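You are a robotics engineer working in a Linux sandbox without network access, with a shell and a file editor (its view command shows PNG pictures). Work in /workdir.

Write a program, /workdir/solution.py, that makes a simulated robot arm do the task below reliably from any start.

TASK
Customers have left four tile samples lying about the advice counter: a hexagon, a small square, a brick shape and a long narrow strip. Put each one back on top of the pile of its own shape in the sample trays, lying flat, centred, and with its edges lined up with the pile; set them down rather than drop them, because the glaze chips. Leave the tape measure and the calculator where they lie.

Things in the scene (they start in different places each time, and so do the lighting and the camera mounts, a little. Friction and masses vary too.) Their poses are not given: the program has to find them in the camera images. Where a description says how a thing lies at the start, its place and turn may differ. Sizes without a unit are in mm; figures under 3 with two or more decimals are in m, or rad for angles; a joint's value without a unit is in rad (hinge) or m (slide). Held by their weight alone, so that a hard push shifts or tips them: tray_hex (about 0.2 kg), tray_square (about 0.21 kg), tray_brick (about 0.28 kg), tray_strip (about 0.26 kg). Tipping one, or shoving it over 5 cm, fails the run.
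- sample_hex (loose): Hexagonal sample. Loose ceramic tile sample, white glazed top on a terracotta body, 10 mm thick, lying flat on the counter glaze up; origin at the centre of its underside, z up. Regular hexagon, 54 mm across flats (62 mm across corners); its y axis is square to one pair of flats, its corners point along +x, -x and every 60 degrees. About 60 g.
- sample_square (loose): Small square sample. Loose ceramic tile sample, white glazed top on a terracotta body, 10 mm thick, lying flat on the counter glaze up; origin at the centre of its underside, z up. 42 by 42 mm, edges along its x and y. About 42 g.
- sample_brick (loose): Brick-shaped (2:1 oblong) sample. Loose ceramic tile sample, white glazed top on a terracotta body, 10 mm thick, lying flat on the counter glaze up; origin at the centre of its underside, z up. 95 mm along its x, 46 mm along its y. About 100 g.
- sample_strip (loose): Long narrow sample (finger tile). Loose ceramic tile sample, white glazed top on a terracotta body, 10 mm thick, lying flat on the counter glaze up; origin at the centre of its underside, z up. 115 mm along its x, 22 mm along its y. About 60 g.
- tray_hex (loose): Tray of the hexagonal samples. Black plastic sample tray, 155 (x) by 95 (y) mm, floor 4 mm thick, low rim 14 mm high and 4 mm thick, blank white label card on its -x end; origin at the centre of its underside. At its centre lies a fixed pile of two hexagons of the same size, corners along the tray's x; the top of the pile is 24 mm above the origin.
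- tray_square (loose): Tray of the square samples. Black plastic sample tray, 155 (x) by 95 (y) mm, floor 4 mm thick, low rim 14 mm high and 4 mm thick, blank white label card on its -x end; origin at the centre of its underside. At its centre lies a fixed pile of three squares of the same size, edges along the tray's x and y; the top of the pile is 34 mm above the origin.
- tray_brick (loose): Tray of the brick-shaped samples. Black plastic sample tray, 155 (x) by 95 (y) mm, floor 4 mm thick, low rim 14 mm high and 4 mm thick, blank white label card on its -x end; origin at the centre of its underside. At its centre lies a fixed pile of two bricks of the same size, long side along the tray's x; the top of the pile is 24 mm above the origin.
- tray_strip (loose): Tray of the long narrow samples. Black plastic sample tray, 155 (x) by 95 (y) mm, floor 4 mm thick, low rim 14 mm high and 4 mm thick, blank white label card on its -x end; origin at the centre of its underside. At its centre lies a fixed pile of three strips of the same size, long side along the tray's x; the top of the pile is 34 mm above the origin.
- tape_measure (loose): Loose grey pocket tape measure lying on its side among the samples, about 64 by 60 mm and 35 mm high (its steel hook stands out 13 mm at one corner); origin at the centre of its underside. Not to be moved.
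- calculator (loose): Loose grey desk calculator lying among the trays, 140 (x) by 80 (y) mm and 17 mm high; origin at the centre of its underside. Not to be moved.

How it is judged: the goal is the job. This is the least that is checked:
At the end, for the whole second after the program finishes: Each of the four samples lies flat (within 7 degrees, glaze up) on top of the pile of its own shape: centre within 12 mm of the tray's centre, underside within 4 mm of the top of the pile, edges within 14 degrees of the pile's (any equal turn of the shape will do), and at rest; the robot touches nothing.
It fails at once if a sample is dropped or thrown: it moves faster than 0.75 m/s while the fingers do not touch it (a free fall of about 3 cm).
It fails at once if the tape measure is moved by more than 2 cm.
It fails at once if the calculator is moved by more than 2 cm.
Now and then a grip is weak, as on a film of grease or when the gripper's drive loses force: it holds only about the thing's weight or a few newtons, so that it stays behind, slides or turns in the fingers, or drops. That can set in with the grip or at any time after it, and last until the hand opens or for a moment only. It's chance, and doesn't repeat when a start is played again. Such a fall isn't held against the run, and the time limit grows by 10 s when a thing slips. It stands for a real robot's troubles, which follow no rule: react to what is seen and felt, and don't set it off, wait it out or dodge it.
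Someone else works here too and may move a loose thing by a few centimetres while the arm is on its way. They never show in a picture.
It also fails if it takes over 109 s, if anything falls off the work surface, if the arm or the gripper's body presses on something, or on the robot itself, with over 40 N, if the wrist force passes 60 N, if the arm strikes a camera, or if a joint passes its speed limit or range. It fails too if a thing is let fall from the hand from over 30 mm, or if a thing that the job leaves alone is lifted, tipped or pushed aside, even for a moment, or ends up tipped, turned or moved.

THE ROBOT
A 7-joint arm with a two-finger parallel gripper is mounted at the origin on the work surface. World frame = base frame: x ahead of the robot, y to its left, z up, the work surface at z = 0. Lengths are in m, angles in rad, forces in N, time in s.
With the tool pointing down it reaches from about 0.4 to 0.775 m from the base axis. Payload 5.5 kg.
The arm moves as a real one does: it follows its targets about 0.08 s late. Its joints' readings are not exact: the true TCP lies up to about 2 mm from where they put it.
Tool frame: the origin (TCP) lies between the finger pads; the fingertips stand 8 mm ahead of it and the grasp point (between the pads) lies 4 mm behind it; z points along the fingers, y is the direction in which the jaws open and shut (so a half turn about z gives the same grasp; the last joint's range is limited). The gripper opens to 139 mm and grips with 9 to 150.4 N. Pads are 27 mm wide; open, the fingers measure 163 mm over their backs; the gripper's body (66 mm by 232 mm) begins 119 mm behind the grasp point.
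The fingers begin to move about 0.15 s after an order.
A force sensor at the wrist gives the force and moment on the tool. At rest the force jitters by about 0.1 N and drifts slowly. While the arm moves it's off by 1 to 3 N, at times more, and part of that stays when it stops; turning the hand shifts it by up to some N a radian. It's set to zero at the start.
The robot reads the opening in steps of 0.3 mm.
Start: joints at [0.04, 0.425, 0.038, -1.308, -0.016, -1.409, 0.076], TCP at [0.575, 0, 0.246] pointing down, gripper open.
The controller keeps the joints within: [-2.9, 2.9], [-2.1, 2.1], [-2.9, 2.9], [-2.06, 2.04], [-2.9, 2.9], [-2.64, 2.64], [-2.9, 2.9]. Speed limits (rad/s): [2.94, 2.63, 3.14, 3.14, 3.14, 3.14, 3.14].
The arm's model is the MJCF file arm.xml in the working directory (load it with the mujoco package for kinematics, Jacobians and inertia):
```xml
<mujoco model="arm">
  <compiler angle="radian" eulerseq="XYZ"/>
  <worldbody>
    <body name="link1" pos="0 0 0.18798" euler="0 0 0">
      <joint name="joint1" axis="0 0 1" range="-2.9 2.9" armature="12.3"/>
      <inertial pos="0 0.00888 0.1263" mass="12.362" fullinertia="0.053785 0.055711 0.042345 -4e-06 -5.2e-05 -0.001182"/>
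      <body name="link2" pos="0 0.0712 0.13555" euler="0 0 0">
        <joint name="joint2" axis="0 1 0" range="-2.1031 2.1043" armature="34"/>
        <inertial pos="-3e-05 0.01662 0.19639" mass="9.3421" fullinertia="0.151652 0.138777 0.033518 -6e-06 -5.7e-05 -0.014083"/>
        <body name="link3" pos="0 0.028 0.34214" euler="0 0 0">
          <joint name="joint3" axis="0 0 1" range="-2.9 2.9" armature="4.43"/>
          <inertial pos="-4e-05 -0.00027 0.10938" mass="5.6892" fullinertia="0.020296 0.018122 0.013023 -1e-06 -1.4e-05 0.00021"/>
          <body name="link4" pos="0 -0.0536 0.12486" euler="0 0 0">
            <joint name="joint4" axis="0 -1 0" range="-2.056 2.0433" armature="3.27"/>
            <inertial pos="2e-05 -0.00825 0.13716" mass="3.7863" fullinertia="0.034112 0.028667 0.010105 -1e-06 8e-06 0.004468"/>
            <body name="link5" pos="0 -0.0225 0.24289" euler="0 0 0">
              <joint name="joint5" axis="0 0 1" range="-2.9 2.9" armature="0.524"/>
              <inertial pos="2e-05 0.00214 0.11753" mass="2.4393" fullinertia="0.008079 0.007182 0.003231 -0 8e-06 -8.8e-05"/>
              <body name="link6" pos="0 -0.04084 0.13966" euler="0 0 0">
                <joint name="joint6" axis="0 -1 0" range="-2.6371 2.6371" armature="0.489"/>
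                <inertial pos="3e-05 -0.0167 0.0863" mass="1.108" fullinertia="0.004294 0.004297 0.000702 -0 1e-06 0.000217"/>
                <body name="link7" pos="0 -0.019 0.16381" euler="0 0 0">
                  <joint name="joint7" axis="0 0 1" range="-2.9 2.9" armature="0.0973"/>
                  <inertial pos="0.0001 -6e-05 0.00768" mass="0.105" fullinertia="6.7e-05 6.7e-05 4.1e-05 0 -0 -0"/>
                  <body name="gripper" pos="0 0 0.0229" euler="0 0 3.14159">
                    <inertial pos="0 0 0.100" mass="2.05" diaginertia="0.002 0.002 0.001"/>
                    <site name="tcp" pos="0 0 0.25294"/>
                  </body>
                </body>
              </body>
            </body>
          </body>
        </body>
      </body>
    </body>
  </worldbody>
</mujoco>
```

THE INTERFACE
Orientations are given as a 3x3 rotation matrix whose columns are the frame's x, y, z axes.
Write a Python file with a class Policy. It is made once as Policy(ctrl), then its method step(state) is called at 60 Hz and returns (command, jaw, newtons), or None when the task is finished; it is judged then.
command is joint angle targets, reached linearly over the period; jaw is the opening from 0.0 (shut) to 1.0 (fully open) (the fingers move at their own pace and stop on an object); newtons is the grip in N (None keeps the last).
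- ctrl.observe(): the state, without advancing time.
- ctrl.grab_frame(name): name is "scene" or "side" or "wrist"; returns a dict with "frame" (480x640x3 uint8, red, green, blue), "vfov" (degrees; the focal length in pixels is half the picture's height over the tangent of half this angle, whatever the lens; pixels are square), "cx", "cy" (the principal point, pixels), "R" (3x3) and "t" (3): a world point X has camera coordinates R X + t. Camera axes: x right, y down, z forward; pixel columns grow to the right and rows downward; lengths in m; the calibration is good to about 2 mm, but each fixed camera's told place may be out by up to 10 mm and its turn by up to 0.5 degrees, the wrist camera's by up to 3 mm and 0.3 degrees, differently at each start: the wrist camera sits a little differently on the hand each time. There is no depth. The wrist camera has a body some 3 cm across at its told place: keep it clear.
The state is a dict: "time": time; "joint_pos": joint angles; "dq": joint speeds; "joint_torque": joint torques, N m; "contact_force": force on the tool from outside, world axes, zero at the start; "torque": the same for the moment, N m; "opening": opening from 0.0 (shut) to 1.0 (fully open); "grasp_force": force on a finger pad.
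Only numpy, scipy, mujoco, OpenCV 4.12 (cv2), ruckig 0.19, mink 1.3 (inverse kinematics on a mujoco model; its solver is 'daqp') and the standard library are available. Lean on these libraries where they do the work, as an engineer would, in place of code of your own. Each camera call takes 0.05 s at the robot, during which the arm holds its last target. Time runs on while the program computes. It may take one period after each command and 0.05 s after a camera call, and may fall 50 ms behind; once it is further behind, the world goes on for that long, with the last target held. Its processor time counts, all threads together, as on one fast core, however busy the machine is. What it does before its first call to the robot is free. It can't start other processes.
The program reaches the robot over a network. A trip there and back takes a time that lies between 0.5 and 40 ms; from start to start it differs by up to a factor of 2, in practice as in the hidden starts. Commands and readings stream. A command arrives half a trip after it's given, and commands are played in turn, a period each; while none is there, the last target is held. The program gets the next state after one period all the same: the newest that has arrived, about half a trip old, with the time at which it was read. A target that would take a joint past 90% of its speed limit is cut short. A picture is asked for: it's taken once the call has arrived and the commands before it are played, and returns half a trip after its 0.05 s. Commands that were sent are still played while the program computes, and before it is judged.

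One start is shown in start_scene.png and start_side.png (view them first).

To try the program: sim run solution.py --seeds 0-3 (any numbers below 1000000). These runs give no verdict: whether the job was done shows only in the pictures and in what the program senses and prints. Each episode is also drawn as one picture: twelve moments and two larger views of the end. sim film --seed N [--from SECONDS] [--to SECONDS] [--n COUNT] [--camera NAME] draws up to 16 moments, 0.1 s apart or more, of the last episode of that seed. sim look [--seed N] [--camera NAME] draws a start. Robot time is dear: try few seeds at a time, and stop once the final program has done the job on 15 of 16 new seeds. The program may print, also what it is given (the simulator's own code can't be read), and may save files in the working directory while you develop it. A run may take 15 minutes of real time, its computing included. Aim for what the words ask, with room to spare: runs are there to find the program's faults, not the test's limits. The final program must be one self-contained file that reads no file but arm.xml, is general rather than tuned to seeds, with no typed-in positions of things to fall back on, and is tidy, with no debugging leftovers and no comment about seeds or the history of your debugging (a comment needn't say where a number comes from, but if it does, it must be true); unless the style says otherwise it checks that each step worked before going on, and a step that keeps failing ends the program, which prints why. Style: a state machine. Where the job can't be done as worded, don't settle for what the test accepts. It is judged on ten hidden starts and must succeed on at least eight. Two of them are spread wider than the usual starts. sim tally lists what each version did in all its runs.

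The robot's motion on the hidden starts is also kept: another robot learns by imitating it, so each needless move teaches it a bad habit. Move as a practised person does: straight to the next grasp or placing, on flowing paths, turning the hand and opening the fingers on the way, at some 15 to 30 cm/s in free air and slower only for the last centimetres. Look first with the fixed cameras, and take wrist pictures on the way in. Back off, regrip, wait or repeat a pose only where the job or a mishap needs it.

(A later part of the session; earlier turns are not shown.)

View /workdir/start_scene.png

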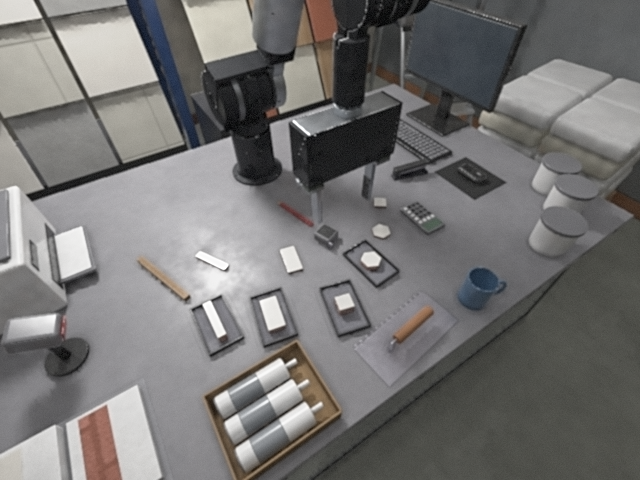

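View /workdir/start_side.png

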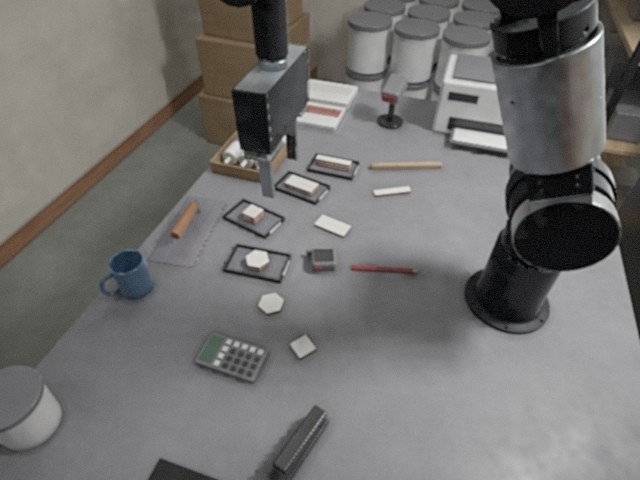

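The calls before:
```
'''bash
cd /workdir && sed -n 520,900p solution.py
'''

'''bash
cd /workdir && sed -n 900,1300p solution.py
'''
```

```text
            bare.append(gap(view.slide(top.pose, shape.pile_top + THICKNESS, shape.pile_top), rim.pose))
    if not seated:
        return tray_in_sight
    return min(seated) > 0.006 or norm(bare) < norm(seated)


def clutter_around(shape, seen_from):
    """Points near a sample, in its frame, where the counter is not bare.

    seen_from lists fixed pictures, each with the sample's pose as that picture has it.
    """
    cell, size = 0.002, 120
    axis = (np.arange(size) - size / 2) * cell
    grid = np.c_[np.tile(axis, size), np.repeat(axis, size), np.zeros(size * size)]
    # A spot is taken only if it looks so from every side: the rest is parallax.
    taken, known = np.ones((size, size), bool), np.zeros((size, size), bool)
    for view, pose in seen_from:
        pixels = view.project(transform(pose, grid) + [0, 0, 0.005]).reshape(size, size, 2)
        colours = cv2.GaussianBlur(view.read(view.rgb, pixels), (0, 0), 0.8)
        level = np.log(colours + np.float32(10))
        change = level - np.log(cv2.medianBlur(colours, 61) + np.float32(10))
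        outlines = cv2.morphologyEx(level, cv2.MORPH_GRADIENT, None).max(axis=2) > 0.10
        odd = outlines | (np.ptp(change, axis=2) > 0.12) | (np.abs(change).max(axis=2) > 0.2)
        taken &= ndimage.binary_closing(odd, np.ones((5, 5))) | ~view.in_sight(pixels)
        known |= view.in_sight(pixels)
    outside = np.ones((size, size), np.uint8)
    cv2.fillConvexPoly(outside, np.round(shape.outline / cell + size / 2).astype(np.int32), 0)
    beyond_own_shadow = ndimage.distance_transform_edt(outside) * cell > 0.013
    return grid[ndimage.binary_opening(taken & known & beyond_own_shadow).ravel()]


# ------------------------------------------------------------------ motion

class Profile:
    """A jerk-limited motion of some axes that can be given a new target at any moment."""

    def __init__(self, position):
        count = len(position)
        self.position, self.velocity, self.acceleration = np.array(position), np.zeros(count), np.zeros(count)
        self.planner, self.trajectory = ruckig.Ruckig(count), ruckig.Trajectory(count)
        self.clock = self.duration = 0.0

    @property
    def time_left(self):
        return self.duration - self.clock

    def aim(self, target, speed, acceleration, jerk, end_speed=0.0, duration=0.0):
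        count = len(self.position)
        request = ruckig.InputParameter(count)
        request.current_position, request.current_velocity = list(self.position), list(self.velocity)
        request.current_acceleration = list(self.acceleration)
        request.target_position, request.target_velocity = list(target), [end_speed] * count
        request.max_velocity, request.max_acceleration, request.max_jerk = list(speed), list(acceleration), list(jerk)
        request.synchronization = ruckig.Synchronization.Phase
        request.minimum_duration = max(duration, DT)
        self.planner.calculate(request, self.trajectory)
        self.clock, self.duration = 0.0, self.trajectory.duration

    def advance(self):
        if self.duration > 0:
            self.clock += DT
            self.position, self.velocity, self.acceleration = map(np.array, self.trajectory.at_time(self.clock))


def twist_of(hand):
    """The hand's turn away from facing straight out, which the last joint has to provide."""
    return wrap(yaw_of(hand) - np.arctan2(hand[1, 3], hand[0, 3]))


def heading_of(hand):
    """The hand's yaw, counted the way round that the last joint can go."""
    return np.arctan2(hand[1, 3], hand[0, 3]) + twist_of(hand)


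def may_lean(hand):
    """Whether the arm can give the hand its lean with neither the elbow nor the wrist near straight."""
    lean = norm(lean_of(hand))
    if lean < 0.05 or lean > MAX_LEAN:
        return lean < 0.05
    wrist = transform(hand, np.array([0, 0, WRIST_TO_TIPS])) - [0, 0, SHOULDER_HEIGHT]
    distance = norm(wrist)
    if not 0.45 < distance < 0.82:
        return False
    bend = np.arccos((distance ** 2 + FOREARM ** 2 - UPPER_ARM ** 2) / (2 * distance * FOREARM))
    slope = np.arcsin(wrist[2] / distance) - bend
    forearm = np.r_[np.cos(slope) * wrist[:2] / norm(wrist[:2]), np.sin(slope)]
    return -forearm @ hand[:3, 2] < np.cos(0.35)


def travel_axes(hand):
    return np.array([*hand[:2, 3], heading_of(hand), *lean_of(hand)])


class Arm:
    """Moves the hand. Travel over the counter and height are separate profiles that overlap into arcs."""

    def __init__(self):
        model = mujoco.MjModel.from_xml_path("arm.xml")
        model.joint("joint4").range[1] = -0.3  # the elbow must never straighten and flip over
        self.commanded, self.measured = mink.Configuration(model), mink.Configuration(model)
        self.hand_task = mink.FrameTask("tcp", "site", position_cost=1.0, orientation_cost=0.3)
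        self.elbow_task = mink.PostureTask(model, cost=[0, 0, 0.01, 0, 0, 0, 0])
        self.limits = [mink.ConfigurationLimit(model, min_distance_from_limits=0.03),
                       mink.VelocityLimit(model, {f"joint{k}": MAX_JOINT_SPEED for k in range(1, 8)})]
        self.travel = self.height = None
        self.elbow = self.inner_radius = 0.0

    def start(self, joints):
        self.commanded.update(joints)
        hand = self.hand_at(joints)
        self.travel, self.height = Profile(travel_axes(hand)), Profile([hand[2, 3]])
        self.elbow = joints[2]

    def hand_at(self, joints):
        self.measured.update(joints)
        return self.measured.get_transform_frame_to_world("tcp", "site").as_matrix() @ inv(TCP_IN_HAND)

    @property
    def z(self):
        return self.height.position[0]

    @property
    def hand(self):
        """The commanded pose of the hand."""
        x, y, yaw, *lean = self.travel.position
        inside = max(0.0, self.inner_radius - np.hypot(x, y))
        outwards = 1 + inside ** 3 / (inside ** 2 + 0.03 ** 2) / np.hypot(x, y)
        return leaned_pose([outwards * x, outwards * y, self.z], yaw, lean)

    def travel_to(self, hand, speed=TRAVEL_SPEED, duration=0.0):
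        target, here = travel_axes(hand), self.hand[:2, 3]
        target[:2] *= np.clip(norm(target[:2]), *REACH) / norm(target[:2])
        self.travel.position[:2] = here
        self.inner_radius = min(INNER_RADIUS, norm(here), norm(target[:2]))
        way = np.abs(target[:2] - here)
        share = np.maximum(way / max(norm(way), 1e-6), 0.7)
        self.travel.aim(target, [*(speed * share), TURN_SPEED, 0.5, 0.5],
                        [*(0.7 * share), 5, 3, 3], [*(6 * share), 35, 20, 20], duration=duration)

    def go_to_height(self, z, speed=LIFT_SPEED, acceleration=0.8, end_speed=0.0, duration=0.0):
        self.height.aim([z], [speed], [acceleration], [6.0], end_speed, duration)

    def stop_at_height(self, z):
        self.height = Profile([z])

    def ease(self):
        """The arm slows while a picture is taken: go on from that speed, not with a jolt back to the old one."""
        for profile in (self.travel, self.height):
            profile.velocity, profile.acceleration = 0.65 * profile.velocity, 0 * profile.acceleration

    def advance(self):
        """The joint targets for the next period."""
        self.travel.advance()
        self.height.advance()
        # Close to the base the elbow swings aside, which keeps its joint off the limit.
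        hand = self.hand
        swing = -0.12 * np.logaddexp(0, (0.44 - 0.3 * self.z - norm(hand[:2, 3])) / 0.015)
        self.elbow += 0.2 * (swing - self.elbow)
        self.elbow_task.set_target(np.array([0, 0, self.elbow, 0, 0, 0, 0]))
        self.hand_task.set_target(mink.SE3.from_matrix(hand @ TCP_IN_HAND))
        for _ in range(2):
            speeds = mink.solve_ik(self.commanded, [self.hand_task, self.elbow_task], DT / 2, "daqp",
                                   damping=1e-6, limits=self.limits)
            self.commanded.integrate_inplace(speeds, DT / 2)
        return self.commanded.q


# ---------------------------------------------------------------- planning

@dataclass(eq=False)
class Grip:
    pose: np.ndarray  # of the hand in the sample's frame
    width: float  # of the sample between the fingers
    clearance: float
    penalty: float  # in seconds, for all that makes it less safe
    creep: float = 0.0  # the last part of the way down, which has to be felt

    @property
    def opening(self):
        return self.width + 2 * self.clearance

    def room(self, sample, obstacles):
        """The distance from each obstacle point to what the fingers sweep as they close."""
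        x, y, z = transform(inv(sample @ self.pose), obstacles).T
        sweep = self.clearance + FINGER_THICKNESS
        room = np.maximum(np.abs(x) - FINGER_WIDTH / 2, np.abs(np.abs(y) - (self.width + sweep) / 2) - sweep / 2)
        return np.where(z > -0.001, room, np.inf)


@dataclass(eq=False)
class Job:
    """What is known about one sample and its tray."""
    shape: Shape
    sample: np.ndarray = None
    tray: np.ndarray = None
    clutter: np.ndarray = None
    height_error: float = 0.0  # of the wrist camera, measured on this sample as it lay on the counter
    blocked: list = field(default_factory=list)  # hand poses that the fingers could not reach
    tries: int = 0
    done: bool = False
    rechecked: bool = False  # whether the wrist camera has been back for a second opinion

    @property
    def awkward(self):
        """Whether the sample lies anywhere but flat on the counter, so that its height is not well known."""
        return self.sample[2, 3] > TRAY_FLOOR / 2

    def is_seated(self, sample, height_error=0.002):
        on_tray = inv(self.tray) @ sample
        return (norm(on_tray[:2, 3]) < 0.004 and abs(on_tray[2, 3] - self.shape.pile_top) < height_error
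                and abs(wrap(yaw_of(on_tray), self.shape.period)) < 0.09 and norm(lean_of(on_tray)) < 0.05)

    def tray_height(self, points):
        """The height of the tray below each of some points, or 0."""
        local = transform(inv(self.tray), points)
        inside = (TRAY_SIZE / 2 - np.abs(local[:, :2])).min(axis=1)
        return np.select([self.shape.covers(local), inside > RIM_WIDTH, inside > 0],
                         [self.shape.pile_top + THICKNESS * self.done, TRAY_FLOOR, RIM_HEIGHT])

    def possible_grips(self):
        """Across the middle is best. The other ways are for a sample with little room around it."""
        shape = self.shape
        spans = [(turn, shape.width, 0.0) for turn in shape.turns]
        if shape.symmetry == 2:
            spans += [(turn @ pose_at(shift), shape.width, 150 * abs(shift))
                      for turn in shape.turns for shift in (-0.024, -0.012, 0.012, 0.024)]
            spans += [(turn @ pose_at(yaw=np.pi / 2), shape.length, 3.0) for turn in shape.turns]
        for span, width, penalty in spans:
            if not self.awkward:
                yield Grip(span @ pose_at(z=TIP_HEIGHT), width, JAW_CLEARANCE, penalty)
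                continue
            # The hand can lean with the sample, or keep its jaws level, or stay upright.
            pose = self.sample @ span
            roll = np.arcsin(pose[2, 1])
            to_lower_side = pose_at(z=-abs(np.sin(roll)) * width / 2)
            upright = inv(pose) @ pose_at(*pose[:3, 3], yaw_of(pose))
            attitudes = [(np.eye(4), 0.0), (leaning(-roll, 0) @ to_lower_side, 0.1 + 15 * abs(roll)),
                         (upright @ to_lower_side, 0.2 + 20 * norm(lean_of(pose)))]
            for (attitude, extra), higher, closer in itertools.product(attitudes, (0, 0.0025), (0, 0.003)):
                yield Grip(span @ attitude @ pose_at(z=TIP_HEIGHT + higher), width, JAW_CLEARANCE - closer,
                           penalty + extra + 800 * (higher + closer))

    def grips(self, obstacles):
        """The best few grips among the obstacles."""
        grips = []
        for grip in self.possible_grips():
            hand = self.sample @ grip.pose
            tried = any(gap(hand, old) < 0.004 and abs(hand[:3, 1] @ old[:3, 1]) > 0.995 for old in self.blocked)
            if tried or abs(twist_of(hand)) > MAX_TWIST or not may_lean(hand):
                continue
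            room = grip.room(self.sample, obstacles)
            grip.penalty += 1e5 * (0.010 - room.min(initial=0.010)) ** 2 + 0.1 * (room < 0).sum()
            close = transform(inv(hand), obstacles[room < 0.005])[:, 2]
            grip.creep = min((close + 0.007).max(initial=0.012 if self.awkward else 0.0), 0.04)
            grips.append(grip)
        return sorted(grips, key=lambda grip: grip.penalty)[:6]

    def seat(self, grip):
        """The sample's pose on the pile, in the tray's frame, that needs the least turning of the hand."""
        seats = [pose_at(z=self.shape.pile_top) @ turn for turn in self.shape.turns]
        return min(seats, key=lambda seat: carry_cost(self.sample @ grip.pose, self.tray @ seat @ grip.pose))


def support_height(jobs, points):
    """The height of the counter or of a tray below each of some points."""
    trays = [job.tray_height(points) for job in jobs if job.tray is not None]
    return np.max([np.zeros(len(points))] + trays, axis=0)


def move_cost(a, b):
    """Roughly the seconds that a move between two hand poses takes, with turning counted a little extra."""
    turn = abs(heading_of(a) - heading_of(b))
    return max(gap(a, b) / TRAVEL_SPEED, turn / TURN_SPEED) + 0.15 * turn


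def carry_cost(pick, place):
    # The camera has to face outwards to see the pile ahead of the held sample.
    return move_cost(pick, place) + 5 * max(0.0, abs(twist_of(place)) - 1.5)


def obstacles_for(job, jobs):
    """Points near a job's sample that the fingers must stay clear of."""
    ground = np.mgrid[-0.09:0.09:0.002, -0.09:0.09:0.002, 0:1].reshape(3, -1).T + job.sample[:3, 3]
    ground[:, 2] = support_height(jobs, ground)
    samples = [transform(other.sample, SAMPLE_EDGES[other.shape].points) for other in jobs
               if other is not job and other.sample is not None and not other.done]
    clutter = job.clutter
    for tray in (other.tray for other in jobs if other.tray is not None):
        clutter = clutter[(np.abs(transform(inv(tray), clutter)[:, :2]) > TRAY_SIZE / 2 + 0.008).any(axis=1)]
    return np.concatenate([ground if job.awkward else ground[ground[:, 2] > 0], clutter] + samples)


def plan(hand, waiting, jobs):
    """The (job, grip) pairs of the quickest way through the waiting jobs."""
    options = {job: [] for job in waiting}
    for job in waiting:
        for grip in job.grips(obstacles_for(job, jobs)):
            pick, place = job.sample @ grip.pose, job.tray @ job.seat(grip) @ grip.pose
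            options[job].append((grip, pick, place, grip.penalty + carry_cost(pick, place)))
    ends = {None: hand, **{grip: place for job in waiting for grip, _, place, _ in options[job]}}

    @functools.cache
    def best(last_grip, left):
        ways = []
        for job in left:
            for grip, pick, _, cost in options[job]:
                rest_cost, rest = best(grip, left - {job})
                ways.append((move_cost(ends[last_grip], pick) + cost + rest_cost, [(job, grip)] + rest))
        return min(ways, key=lambda way: way[0], default=(0.0, []))

    return best(None, frozenset(waiting))[1]


# ----------------------------------------------------------- state machine

class State(Enum):
    SURVEY = auto()  # find the samples and the trays with the fixed cameras
    LEAVE = auto()  # rise until the fingers are free to travel
    APPROACH = auto()  # travel to the sample
    SINK = auto()  # curve down towards it and take a wrist picture
    DESCEND = auto()  # bring the fingers down beside it
    FEEL = auto()  # creep the last part of the way where the fingers may touch something
    GRIP = auto()  # close the fingers and check the hold
    REOPEN = auto()  # open them again after a bad grip
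    LIFT = auto()  # rise until the sample is free to travel
    CARRY = auto()  # travel to the tray
    LOWER = auto()  # curve down towards it and take a wrist picture of sample and pile
    SETTLE = auto()  # slow down over the last centimetre
    TOUCH = auto()  # creep until the pile is felt
    RELEASE = auto()  # open the fingers and check the result
    RECOVER = auto()  # look for a sample that is not where it should be
    WITHDRAW = auto()  # rise and check all the piles
    DONE = auto()


class Policy:
    """Each state has a method of its name that runs once a period and returns the next state, or None to stay."""

    def __init__(self, ctrl):
        self.ctrl = ctrl
        self.arm = Arm()
        self.jobs = [Job(shape) for shape in SHAPES]
        self.state, self.entered = State.SURVEY, 0.0
        self.jaw = JAW_SPAN
        self.queue = []  # the planned (job, grip) pairs
        self.job = self.chosen = None  # the pair in hand
        self.held = self.seat = None  # the sample's pose in the hand, and its goal in the tray's frame
        self.mount = None  # the wrist camera's pose in the hand
        self.corrections = {"scene": np.zeros(3), "side": np.zeros(3)}  # of the fixed cameras' places
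        self.now = self.hand = self.opening = self.grasp_force = None  # the latest readings
        self.forces = collections.deque(maxlen=12)  # the latest upward forces on the hand
        self.baseline = 0.0  # that force before a contact
        self.free_above = 0.0  # the height at which the fingers are clear of the last sample
        self.looks = 0  # wrist pictures taken for the present step
        self.surveys = 0

    def step(self, reading):
        joints = np.array(reading["joint_pos"])
        if self.arm.travel is None:
            self.arm.start(joints)
        self.now = reading["time"]
        self.hand = self.arm.hand_at(joints)
        self.opening = reading["opening"] * JAW_SPAN
        self.grasp_force = reading["grasp_force"]
        self.forces.append(reading["contact_force"][2])

        carrying = self.state in (State.LIFT, State.CARRY, State.LOWER, State.SETTLE, State.TOUCH)
        if carrying and self.opening < self.chosen.width - 0.005:
            following = self.sample_lost()
        else:
            following = getattr(self, self.state.name.lower())()
        if following is not None:
            self.state, self.entered = following, self.now
        if self.state is State.DONE:
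            return None
        setting_down = self.state in (State.SETTLE, State.TOUCH, State.RELEASE)
        return self.arm.advance(), self.jaw / JAW_SPAN, SETTING_FORCE if setting_down else GRIP_FORCE

    # Helpers

    @property
```

```text
    @property
    def gripping(self):
        """The hand's pose at the grip."""
        return self.job.sample @ self.chosen.pose

    @property
    def placing(self):
        """The hand's pose with the sample on its pile."""
        return self.job.tray @ self.seat @ inv(self.held)

    @property
    def slack(self):
        """How far the height of the placing may be out."""
        return 0.004 if self.job.awkward or abs(self.held[2, 2]) < 0.998 else 0.0008

    @property
    def bumped(self):
        """Whether the upward force on the hand has jumped by more than moving explains."""
        return self.forces[-1] - np.median(self.forces) > 9

    def say(self, message):
        print(f"{self.now:5.1f} s  {message}")

    def give_up(self, why):
        self.say(f"giving up: {why}")
        return State.DONE

    def fixed_views(self):
        views = []
        for camera, correction in self.corrections.items():
            view = View(self.ctrl.grab_frame(camera), self.hand)
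            view.position += correction
            view.hide_gripper_body()
            view.hide_fingers(self.opening, 0.008)
            views.append(view)
        return views

    def wrist_view(self, hide_fingers=True):
        view = View(self.ctrl.grab_frame("wrist"))
        if self.mount is None:
            self.mount = inv(self.hand) @ view.pose
        view.hand = view.pose @ inv(self.mount)
        view.hide_gripper_body()
        if hide_fingers:
            view.hide_fingers(self.opening, 0.003)
        self.arm.ease()
        return view

    def calibrate(self, fixed, wrist, things):
        """Shift each fixed camera, and all that it saw, so that it agrees with the wrist picture."""
        errors = {view: [] for view in fixed}
        for (shape, is_pile), group in things.items():
            edges, track = (PILE_EDGES, track_tray) if is_pile else (SAMPLE_EDGES, track_sample)
            guess = mean_pose(group)
            fit = wrist.judge(edges[shape], guess).seen > 0.55 and track(wrist, shape, guess)
            if fit and fit.quality > 0.8:
                for sighting in group:
                    errors[sighting.view].append(fit.pose[:3, 3] - sighting.pose[:3, 3])
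        shifts = {view: np.median(errors[view] or [np.zeros(3)], axis=0) for view in fixed}
        for camera, view in zip(self.corrections, fixed):
            self.corrections[camera] += shifts[view]
            view.position += shifts[view]
        for sighting in itertools.chain(*things.values()):
            sighting.pose[:3, 3] += shifts[sighting.view]

    def note_sample(self, job, pose, fixed):
        """Record a sample's pose and what stands around it."""
        fits = {view: view.fit(SAMPLE_EDGES[job.shape], pose, reaches=(4, 3, 2)) for view in fixed}
        seen_from = [(view, fit.pose if fit.quality > 0.7 else pose) for view, fit in fits.items()]
        job.sample, job.clutter = pose, transform(pose, clutter_around(job.shape, seen_from))
        job.clutter[:, 2] = CLUTTER_HEIGHT

    def take_up(self, job, grip):
        self.job, self.chosen, self.looks = job, grip, 0
        self.free_above = min(self.arm.z + 0.012, CLUTTER_HEIGHT + 0.015)
        if self.arm.z < SEARCH_HEIGHT - 0.01:
            self.arm.go_to_height(max(CRUISE_HEIGHT, self.gripping[2, 3] + LOOK_HEIGHT))
        return State.LEAVE

    def take_up_again(self):
        way = plan(self.arm.hand, [self.job], self.jobs)
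        return self.take_up(*way[0]) if way else self.give_up(f"there is no way to grip the {self.job.shape.name}")

    def next_job(self):
        if self.queue:
            return self.take_up(*self.queue.pop(0))
        self.arm.go_to_height(max(self.arm.z, CRUISE_HEIGHT + 0.02))
        return State.WITHDRAW if all(job.done for job in self.jobs) else State.SURVEY

    def retry(self, why, then):
        self.job.tries += 1
        if self.job.tries >= MAX_TRIES:
            return self.give_up(f"the {self.job.shape.name} {why}, after {MAX_TRIES} tries")
        self.say(f"the {self.job.shape.name} {why}")
        return then()

    def start_search(self):
        """Rise to where the wrist camera has the sample's likely place in the middle of its view."""
        self.arm.go_to_height(SEARCH_HEIGHT)
        self.looks = 0
        return State.RECOVER

    def sample_lost(self):
        job = self.job
        self.jaw = self.chosen.opening
        if self.state is State.LIFT or gap(self.hand, self.gripping) < 0.01:
            self.arm.travel_to(self.gripping)
            return self.retry("stayed behind", self.start_search if job.awkward else self.take_up_again)
        job.sample = pose_at(*(self.hand @ self.held)[:2, 3])
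        return self.retry("slipped from the fingers", self.start_search)

    def fingers_blocked(self):
        self.arm.stop_at_height(self.hand[2, 3] + 0.001)
        self.job.blocked.append(self.gripping)
        return self.retry("has something in the fingers' way", self.start_search)

    def update_neighbours(self, view):
        """Track the other loose samples close by, and tell whether one has moved into the fingers' way."""
        job, moved = self.job, False
        for other, _ in self.queue:
            if gap(other.sample, job.sample) < 0.14 and view.judge(SAMPLE_EDGES[other.shape], other.sample).seen > 0.5:
                fit = track_sample(view, other.shape, other.sample)
                if fit and fit.quality > 0.85 and gap(fit.pose, other.sample) > MOVED:
                    other.sample, moved = fit.pose, True
        return moved and self.chosen.room(job.sample, obstacles_for(job, self.jobs)).min() < 0.005

    # States

    def survey(self):
        if self.arm.height.time_left > 0 or self.arm.travel.time_left > 0:
            return None
        fixed = self.fixed_views()
        wrist = self.wrist_view() if self.surveys == 0 else None
        things = identify(fixed)
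        if wrist:
            self.calibrate(fixed, wrist, things)
        self.surveys += 1
        waiting, missing = [], []
        for job in (job for job in self.jobs if not job.done):
            if (job.shape, True) in things:
                job.tray = mean_pose(things[job.shape, True])
            if (job.shape, False) in things and job.tray is not None:
                self.note_sample(job, mean_pose(things[job.shape, False]), fixed)
                waiting.append(job)
            else:
                missing.append(job.shape.name)
        if waiting:
            self.queue = plan(self.arm.hand, waiting, self.jobs)
            return self.next_job()
        if self.surveys >= MAX_TRIES:
            return self.give_up(f"cannot find the sample or the tray of: {', '.join(missing)}")
        # The arm itself may be in the way: look again from the other side of the counter.
        bearing = -0.5 if self.hand[1, 3] > 0 else 0.5
        self.arm.travel_to(pose_at(yaw=bearing) @ pose_at(0.5))
        self.arm.go_to_height(2 * SEARCH_HEIGHT)
        return None

    def leave(self):
        if self.arm.z < self.free_above:
            return None
        distance, drop = gap(self.arm.hand, self.gripping), max(0.0, self.arm.z - CRUISE_HEIGHT)
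        self.arm.travel_to(self.gripping, TRAVEL_SPEED * max(0.5, distance / np.hypot(distance, drop + 1e-6)))
        return State.APPROACH

    def approach(self):
        arm = self.arm
        if arm.z > self.free_above + 0.01:
            self.jaw = self.chosen.opening
        if arm.travel.time_left < 0.55 or arm.z > SEARCH_HEIGHT - 0.01:
            self.jaw = self.chosen.opening
            arm.go_to_height(self.gripping[2, 3] + LOOK_HEIGHT, end_speed=-0.13, duration=arm.travel.time_left - 0.12)
            return State.SINK
        return None

    def sink(self):
        job, arm = self.job, self.arm
        if arm.height.time_left > 0:
            return None
        view = self.wrist_view()
        fit = track_sample(view, job.shape, job.sample)
        self.looks += 1
        if fit is None or self.looks > 3:
            arm.travel_to(self.gripping)
            return self.retry("is not where it was", self.start_search)
        if job.tries == 0 and fit.seen > 0.6:
            job.height_error = view.refine(SAMPLE_EDGES[job.shape], fit.pose, LYING_LEVEL, (3, 2))[2, 3]
        moved, job.sample = gap(fit.pose, job.sample), fit.pose
        crowded = self.update_neighbours(view)
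        if moved > MOVED or crowded:
            news = "has a new neighbour" if crowded else f"has moved by {1000 * moved:.0f} mm"
            self.say(f"the {job.shape.name} {news}")
            self.chosen = dict(plan(arm.hand, [job], self.jobs)).get(job, self.chosen)
            self.jaw = self.chosen.opening
            arm.travel_to(self.gripping)
            arm.go_to_height(job.sample[2, 3] + CLUTTER_HEIGHT + 0.013, duration=arm.travel.time_left - 0.1)
            return None
        if self.chosen.creep:
            above = self.gripping @ pose_at(z=self.chosen.creep)
            arm.travel_to(above)
            arm.go_to_height(above[2, 3], 0.11, 0.4, -FEEL_SPEED, arm.travel.time_left)
        else:
            arm.travel_to(self.gripping)
            arm.go_to_height(self.gripping[2, 3], 0.12, 0.35, duration=arm.travel.time_left + 0.2)
        return State.DESCEND

    def descend(self):
        arm = self.arm
        if self.bumped:
            return self.fingers_blocked()
        if self.chosen.creep and arm.height.time_left <= 0:
            self.baseline = np.median(self.forces)
            arm.go_to_height(self.gripping[2, 3], FEEL_SPEED)
            arm.travel_to(self.gripping, duration=arm.height.time_left)
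            return State.FEEL
        if not self.chosen.creep and arm.height.time_left < 0.08:
            self.jaw = 0.0
            return State.GRIP
        return None

    def feel(self):
        if self.forces[-1] - self.baseline > 5:
            if self.hand[2, 3] > self.gripping[2, 3] + 0.003:
                return self.fingers_blocked()
            self.arm.stop_at_height(self.hand[2, 3] + 0.001)
        if self.arm.height.time_left <= 0:
            self.jaw = 0.0
            return State.GRIP
        return None

    def grip(self):
        job = self.job
        misfit = self.opening - self.chosen.width
        if abs(misfit) < 0.002 and self.grasp_force > 0.7 * GRIP_FORCE and self.arm.height.time_left <= 0:
            # Of the sample's equal turns, take the one nearest to the hand's. The jaws have set it level.
            turn = min(job.shape.turns, key=lambda turn: abs(yaw_of(inv(turn) @ self.chosen.pose)))
            held = inv(self.chosen.pose) @ turn
            self.held, self.seat = pose_at(*held[:3, 3], yaw_of(held)), job.seat(self.chosen) @ turn
            self.looks = 0
            self.arm.go_to_height(max(CARRY_HEIGHT, self.arm.z + 0.03))
            return State.LIFT
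        if misfit < -0.005 or self.now - self.entered > 0.9:
            self.jaw = self.chosen.opening
            why = "is held too weakly" if abs(misfit) < 0.002 else "is not squarely between the fingers"
            return self.retry(why, lambda: State.REOPEN)
        return None

    def reopen(self):
        if self.opening < self.chosen.opening - 0.003 and self.now - self.entered < 1.0:
            return None
        job = self.job
        fit = self.wrist_view(hide_fingers=False).fit(SHADED_EDGES[job.shape], job.sample)
        if fit.quality > 0.7 and gap(fit.pose, job.sample) < 0.005 and job.tries < 3:
            self.jaw = 0.0
            return State.GRIP
        return self.start_search()

    def lift(self):
        if self.arm.z < self.gripping[2, 3] + 0.018:
            return None
        self.arm.travel_to(self.placing)
        return State.CARRY

    def carry(self):
        arm = self.arm
        if arm.travel.time_left > 0.7 or arm.z < CARRY_HEIGHT - 0.015:
            return None
        arm.go_to_height(self.placing[2, 3] + CHECK_HEIGHT, end_speed=-0.07, duration=arm.travel.time_left - 0.33)
        return State.LOWER

    def lower(self):
        job, arm = self.job, self.arm
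        if arm.height.time_left > 0:
            return None
        view, before = self.wrist_view(hide_fingers=False), self.placing
        self.looks += 1
        held = track_held(view, job.shape, self.held)
        if held is not None and may_lean(job.tray @ self.seat @ inv(held)):
            self.held = held
        view.hide_fingers(self.opening, 0.004)
        view.hide(view.hand @ self.held, prism(job.shape.outline + 0.002 * np.sign(job.shape.outline), 0, THICKNESS))
        fit = track_tray(view, job.shape, job.tray)
        if fit is None:
            if self.looks >= MAX_TRIES:
                return self.give_up(f"cannot make out the tray of the {job.shape.name}")
            # From higher up and further back, the pile shows ahead of the held sample.
            arm.travel_to(self.placing @ pose_at(-0.03 * self.looks))
            arm.go_to_height(min(CARRY_HEIGHT + 0.04 * self.looks, 0.2), duration=arm.travel.time_left)
            return None
        job.tray = fit.pose
        arm.travel_to(self.placing, 0.18)
        change = inv(before) @ self.placing
        large = norm(change[:3, 3]) > MOVED or norm(lean_of(change)) > 0.1
        if (large or arm.z > self.placing[2, 3] + 2 * CHECK_HEIGHT) and self.looks < MAX_TRIES:
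            self.say(f"the placing of the {job.shape.name} is corrected by {1000 * norm(change[:3, 3]):.0f} mm")
            arm.go_to_height(self.placing[2, 3] + CHECK_HEIGHT - 0.006, duration=arm.travel.time_left - 0.2)
            return None
        arm.go_to_height(self.placing[2, 3] + self.slack, 0.06, 0.1, -TOUCH_SPEED, arm.travel.time_left + 0.15)
        return State.SETTLE

    def settle(self):
        if self.bumped:
            self.arm.stop_at_height(self.hand[2, 3])
        if self.arm.height.time_left > 0:
            return None
        self.baseline = np.median(self.forces)
        self.arm.go_to_height(self.placing[2, 3] - self.slack - 0.002, TOUCH_SPEED)
        return State.TOUCH

    def touch(self):
        # An early contact may be one end of a sample that hangs askew: a firmer push sets it flat.
        needed = 3 if self.hand[2, 3] < self.placing[2, 3] + 0.003 else 8
        # A sample that slides in a weak grip gives no force to feel: the end of the move stands for it.
        if self.forces[-1] - self.baseline < needed and self.arm.height.time_left > -0.1:
            return None
        self.arm.stop_at_height(self.hand[2, 3] + 0.0007)
        self.jaw = self.chosen.width + 2 * JAW_CLEARANCE
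        return State.RELEASE

    def release(self):
        job = self.job
        if self.opening < self.chosen.width + 0.006:
            return self.give_up("the fingers do not open") if self.now - self.entered > 2 else None
        view, goal = self.wrist_view(hide_fingers=False), job.tray @ self.seat
        job.sample = view.hand @ self.held
        fit = view.fit(SHADED_EDGES[job.shape], job.sample, reaches=(8, 5, 3, 2))
        view.hide_fingers(self.opening, 0.004)
        view.hide(job.sample, prism(job.shape.outline, -job.shape.pile_top, THICKNESS))
        rim = view.fit_rim(job.tray, (10, 6, 3, 2))
        if not (fit.quality > 0.5 and job.is_seated(fit.pose, self.slack + 0.003)
                and rim.quality > 0.35 and gap(rim.pose, fit.pose) < 0.007):
            return self.retry("may not lie right on its pile", self.start_search)
        self.say(f"the {job.shape.name} is on its pile, {1000 * gap(fit.pose, goal):.1f} mm and "
                 f"{abs(np.degrees(yaw_of(inv(goal) @ fit.pose))):.1f} degrees off")
        job.done = True
        return self.next_job()

    def recover(self):
        job, arm = self.job, self.arm
        if self.looks == 0 and arm.z > CARRY_HEIGHT - 0.015:
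            self.looks, self.jaw = 1, JAW_SPAN
            arm.travel_to(pose_at(*job.sample[:2, 3], 0, yaw_of(arm.hand)) @ pose_at(-0.035))
        if self.looks == 0 or arm.height.time_left > 0 or arm.travel.time_left > 0:
            return None
        wrist, fixed = self.wrist_view(), self.fixed_views()
        wrist.position[2] -= job.height_error
        for other in (other for other in self.jobs if other.tray is not None):
            rim = wrist.fit_rim(other.tray, (12, 8, 5, 3, 2))
            if rim.quality > 0.6 and rim.seen > 0.6 and gap(rim.pose, other.tray) > 0.002:
                other.tray = rim.pose
        fit = find_fallen(wrist, fixed, job.shape, job.sample, functools.partial(support_height, self.jobs))
        if fit is None or fit.seen < 0.7:
            if fit:
                job.sample = fit.pose
            elif group := identify(fixed).get((job.shape, False)):
                job.sample = mean_pose(group)
            else:  # the gripper's body hides what lies further back
                job.sample = pose_at(*job.sample[:2, 3], 0, yaw_of(arm.hand)) @ pose_at(-0.05)
            return self.retry("is not in full sight of the wrist camera", self.start_search)
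        if job.is_seated(fit.pose):
            self.say(f"the {job.shape.name} lies right on its pile")
            job.done = True
            return self.next_job()
        self.note_sample(job, fit.pose, fixed)
        return self.take_up_again()

    def withdraw(self):
        if self.arm.height.time_left > 0:
            return None
        fixed = self.fixed_views()
        for job in self.jobs:
            if not job.rechecked and looks_disturbed(fixed, job.shape, job.tray):
                self.job, job.done, job.rechecked = job, False, True
                job.sample = job.tray @ pose_at(z=job.shape.pile_top)
                return self.retry("no longer seems to lie right on its pile", self.start_search)
        self.say("all four samples are on their piles")
        return State.DONE
```

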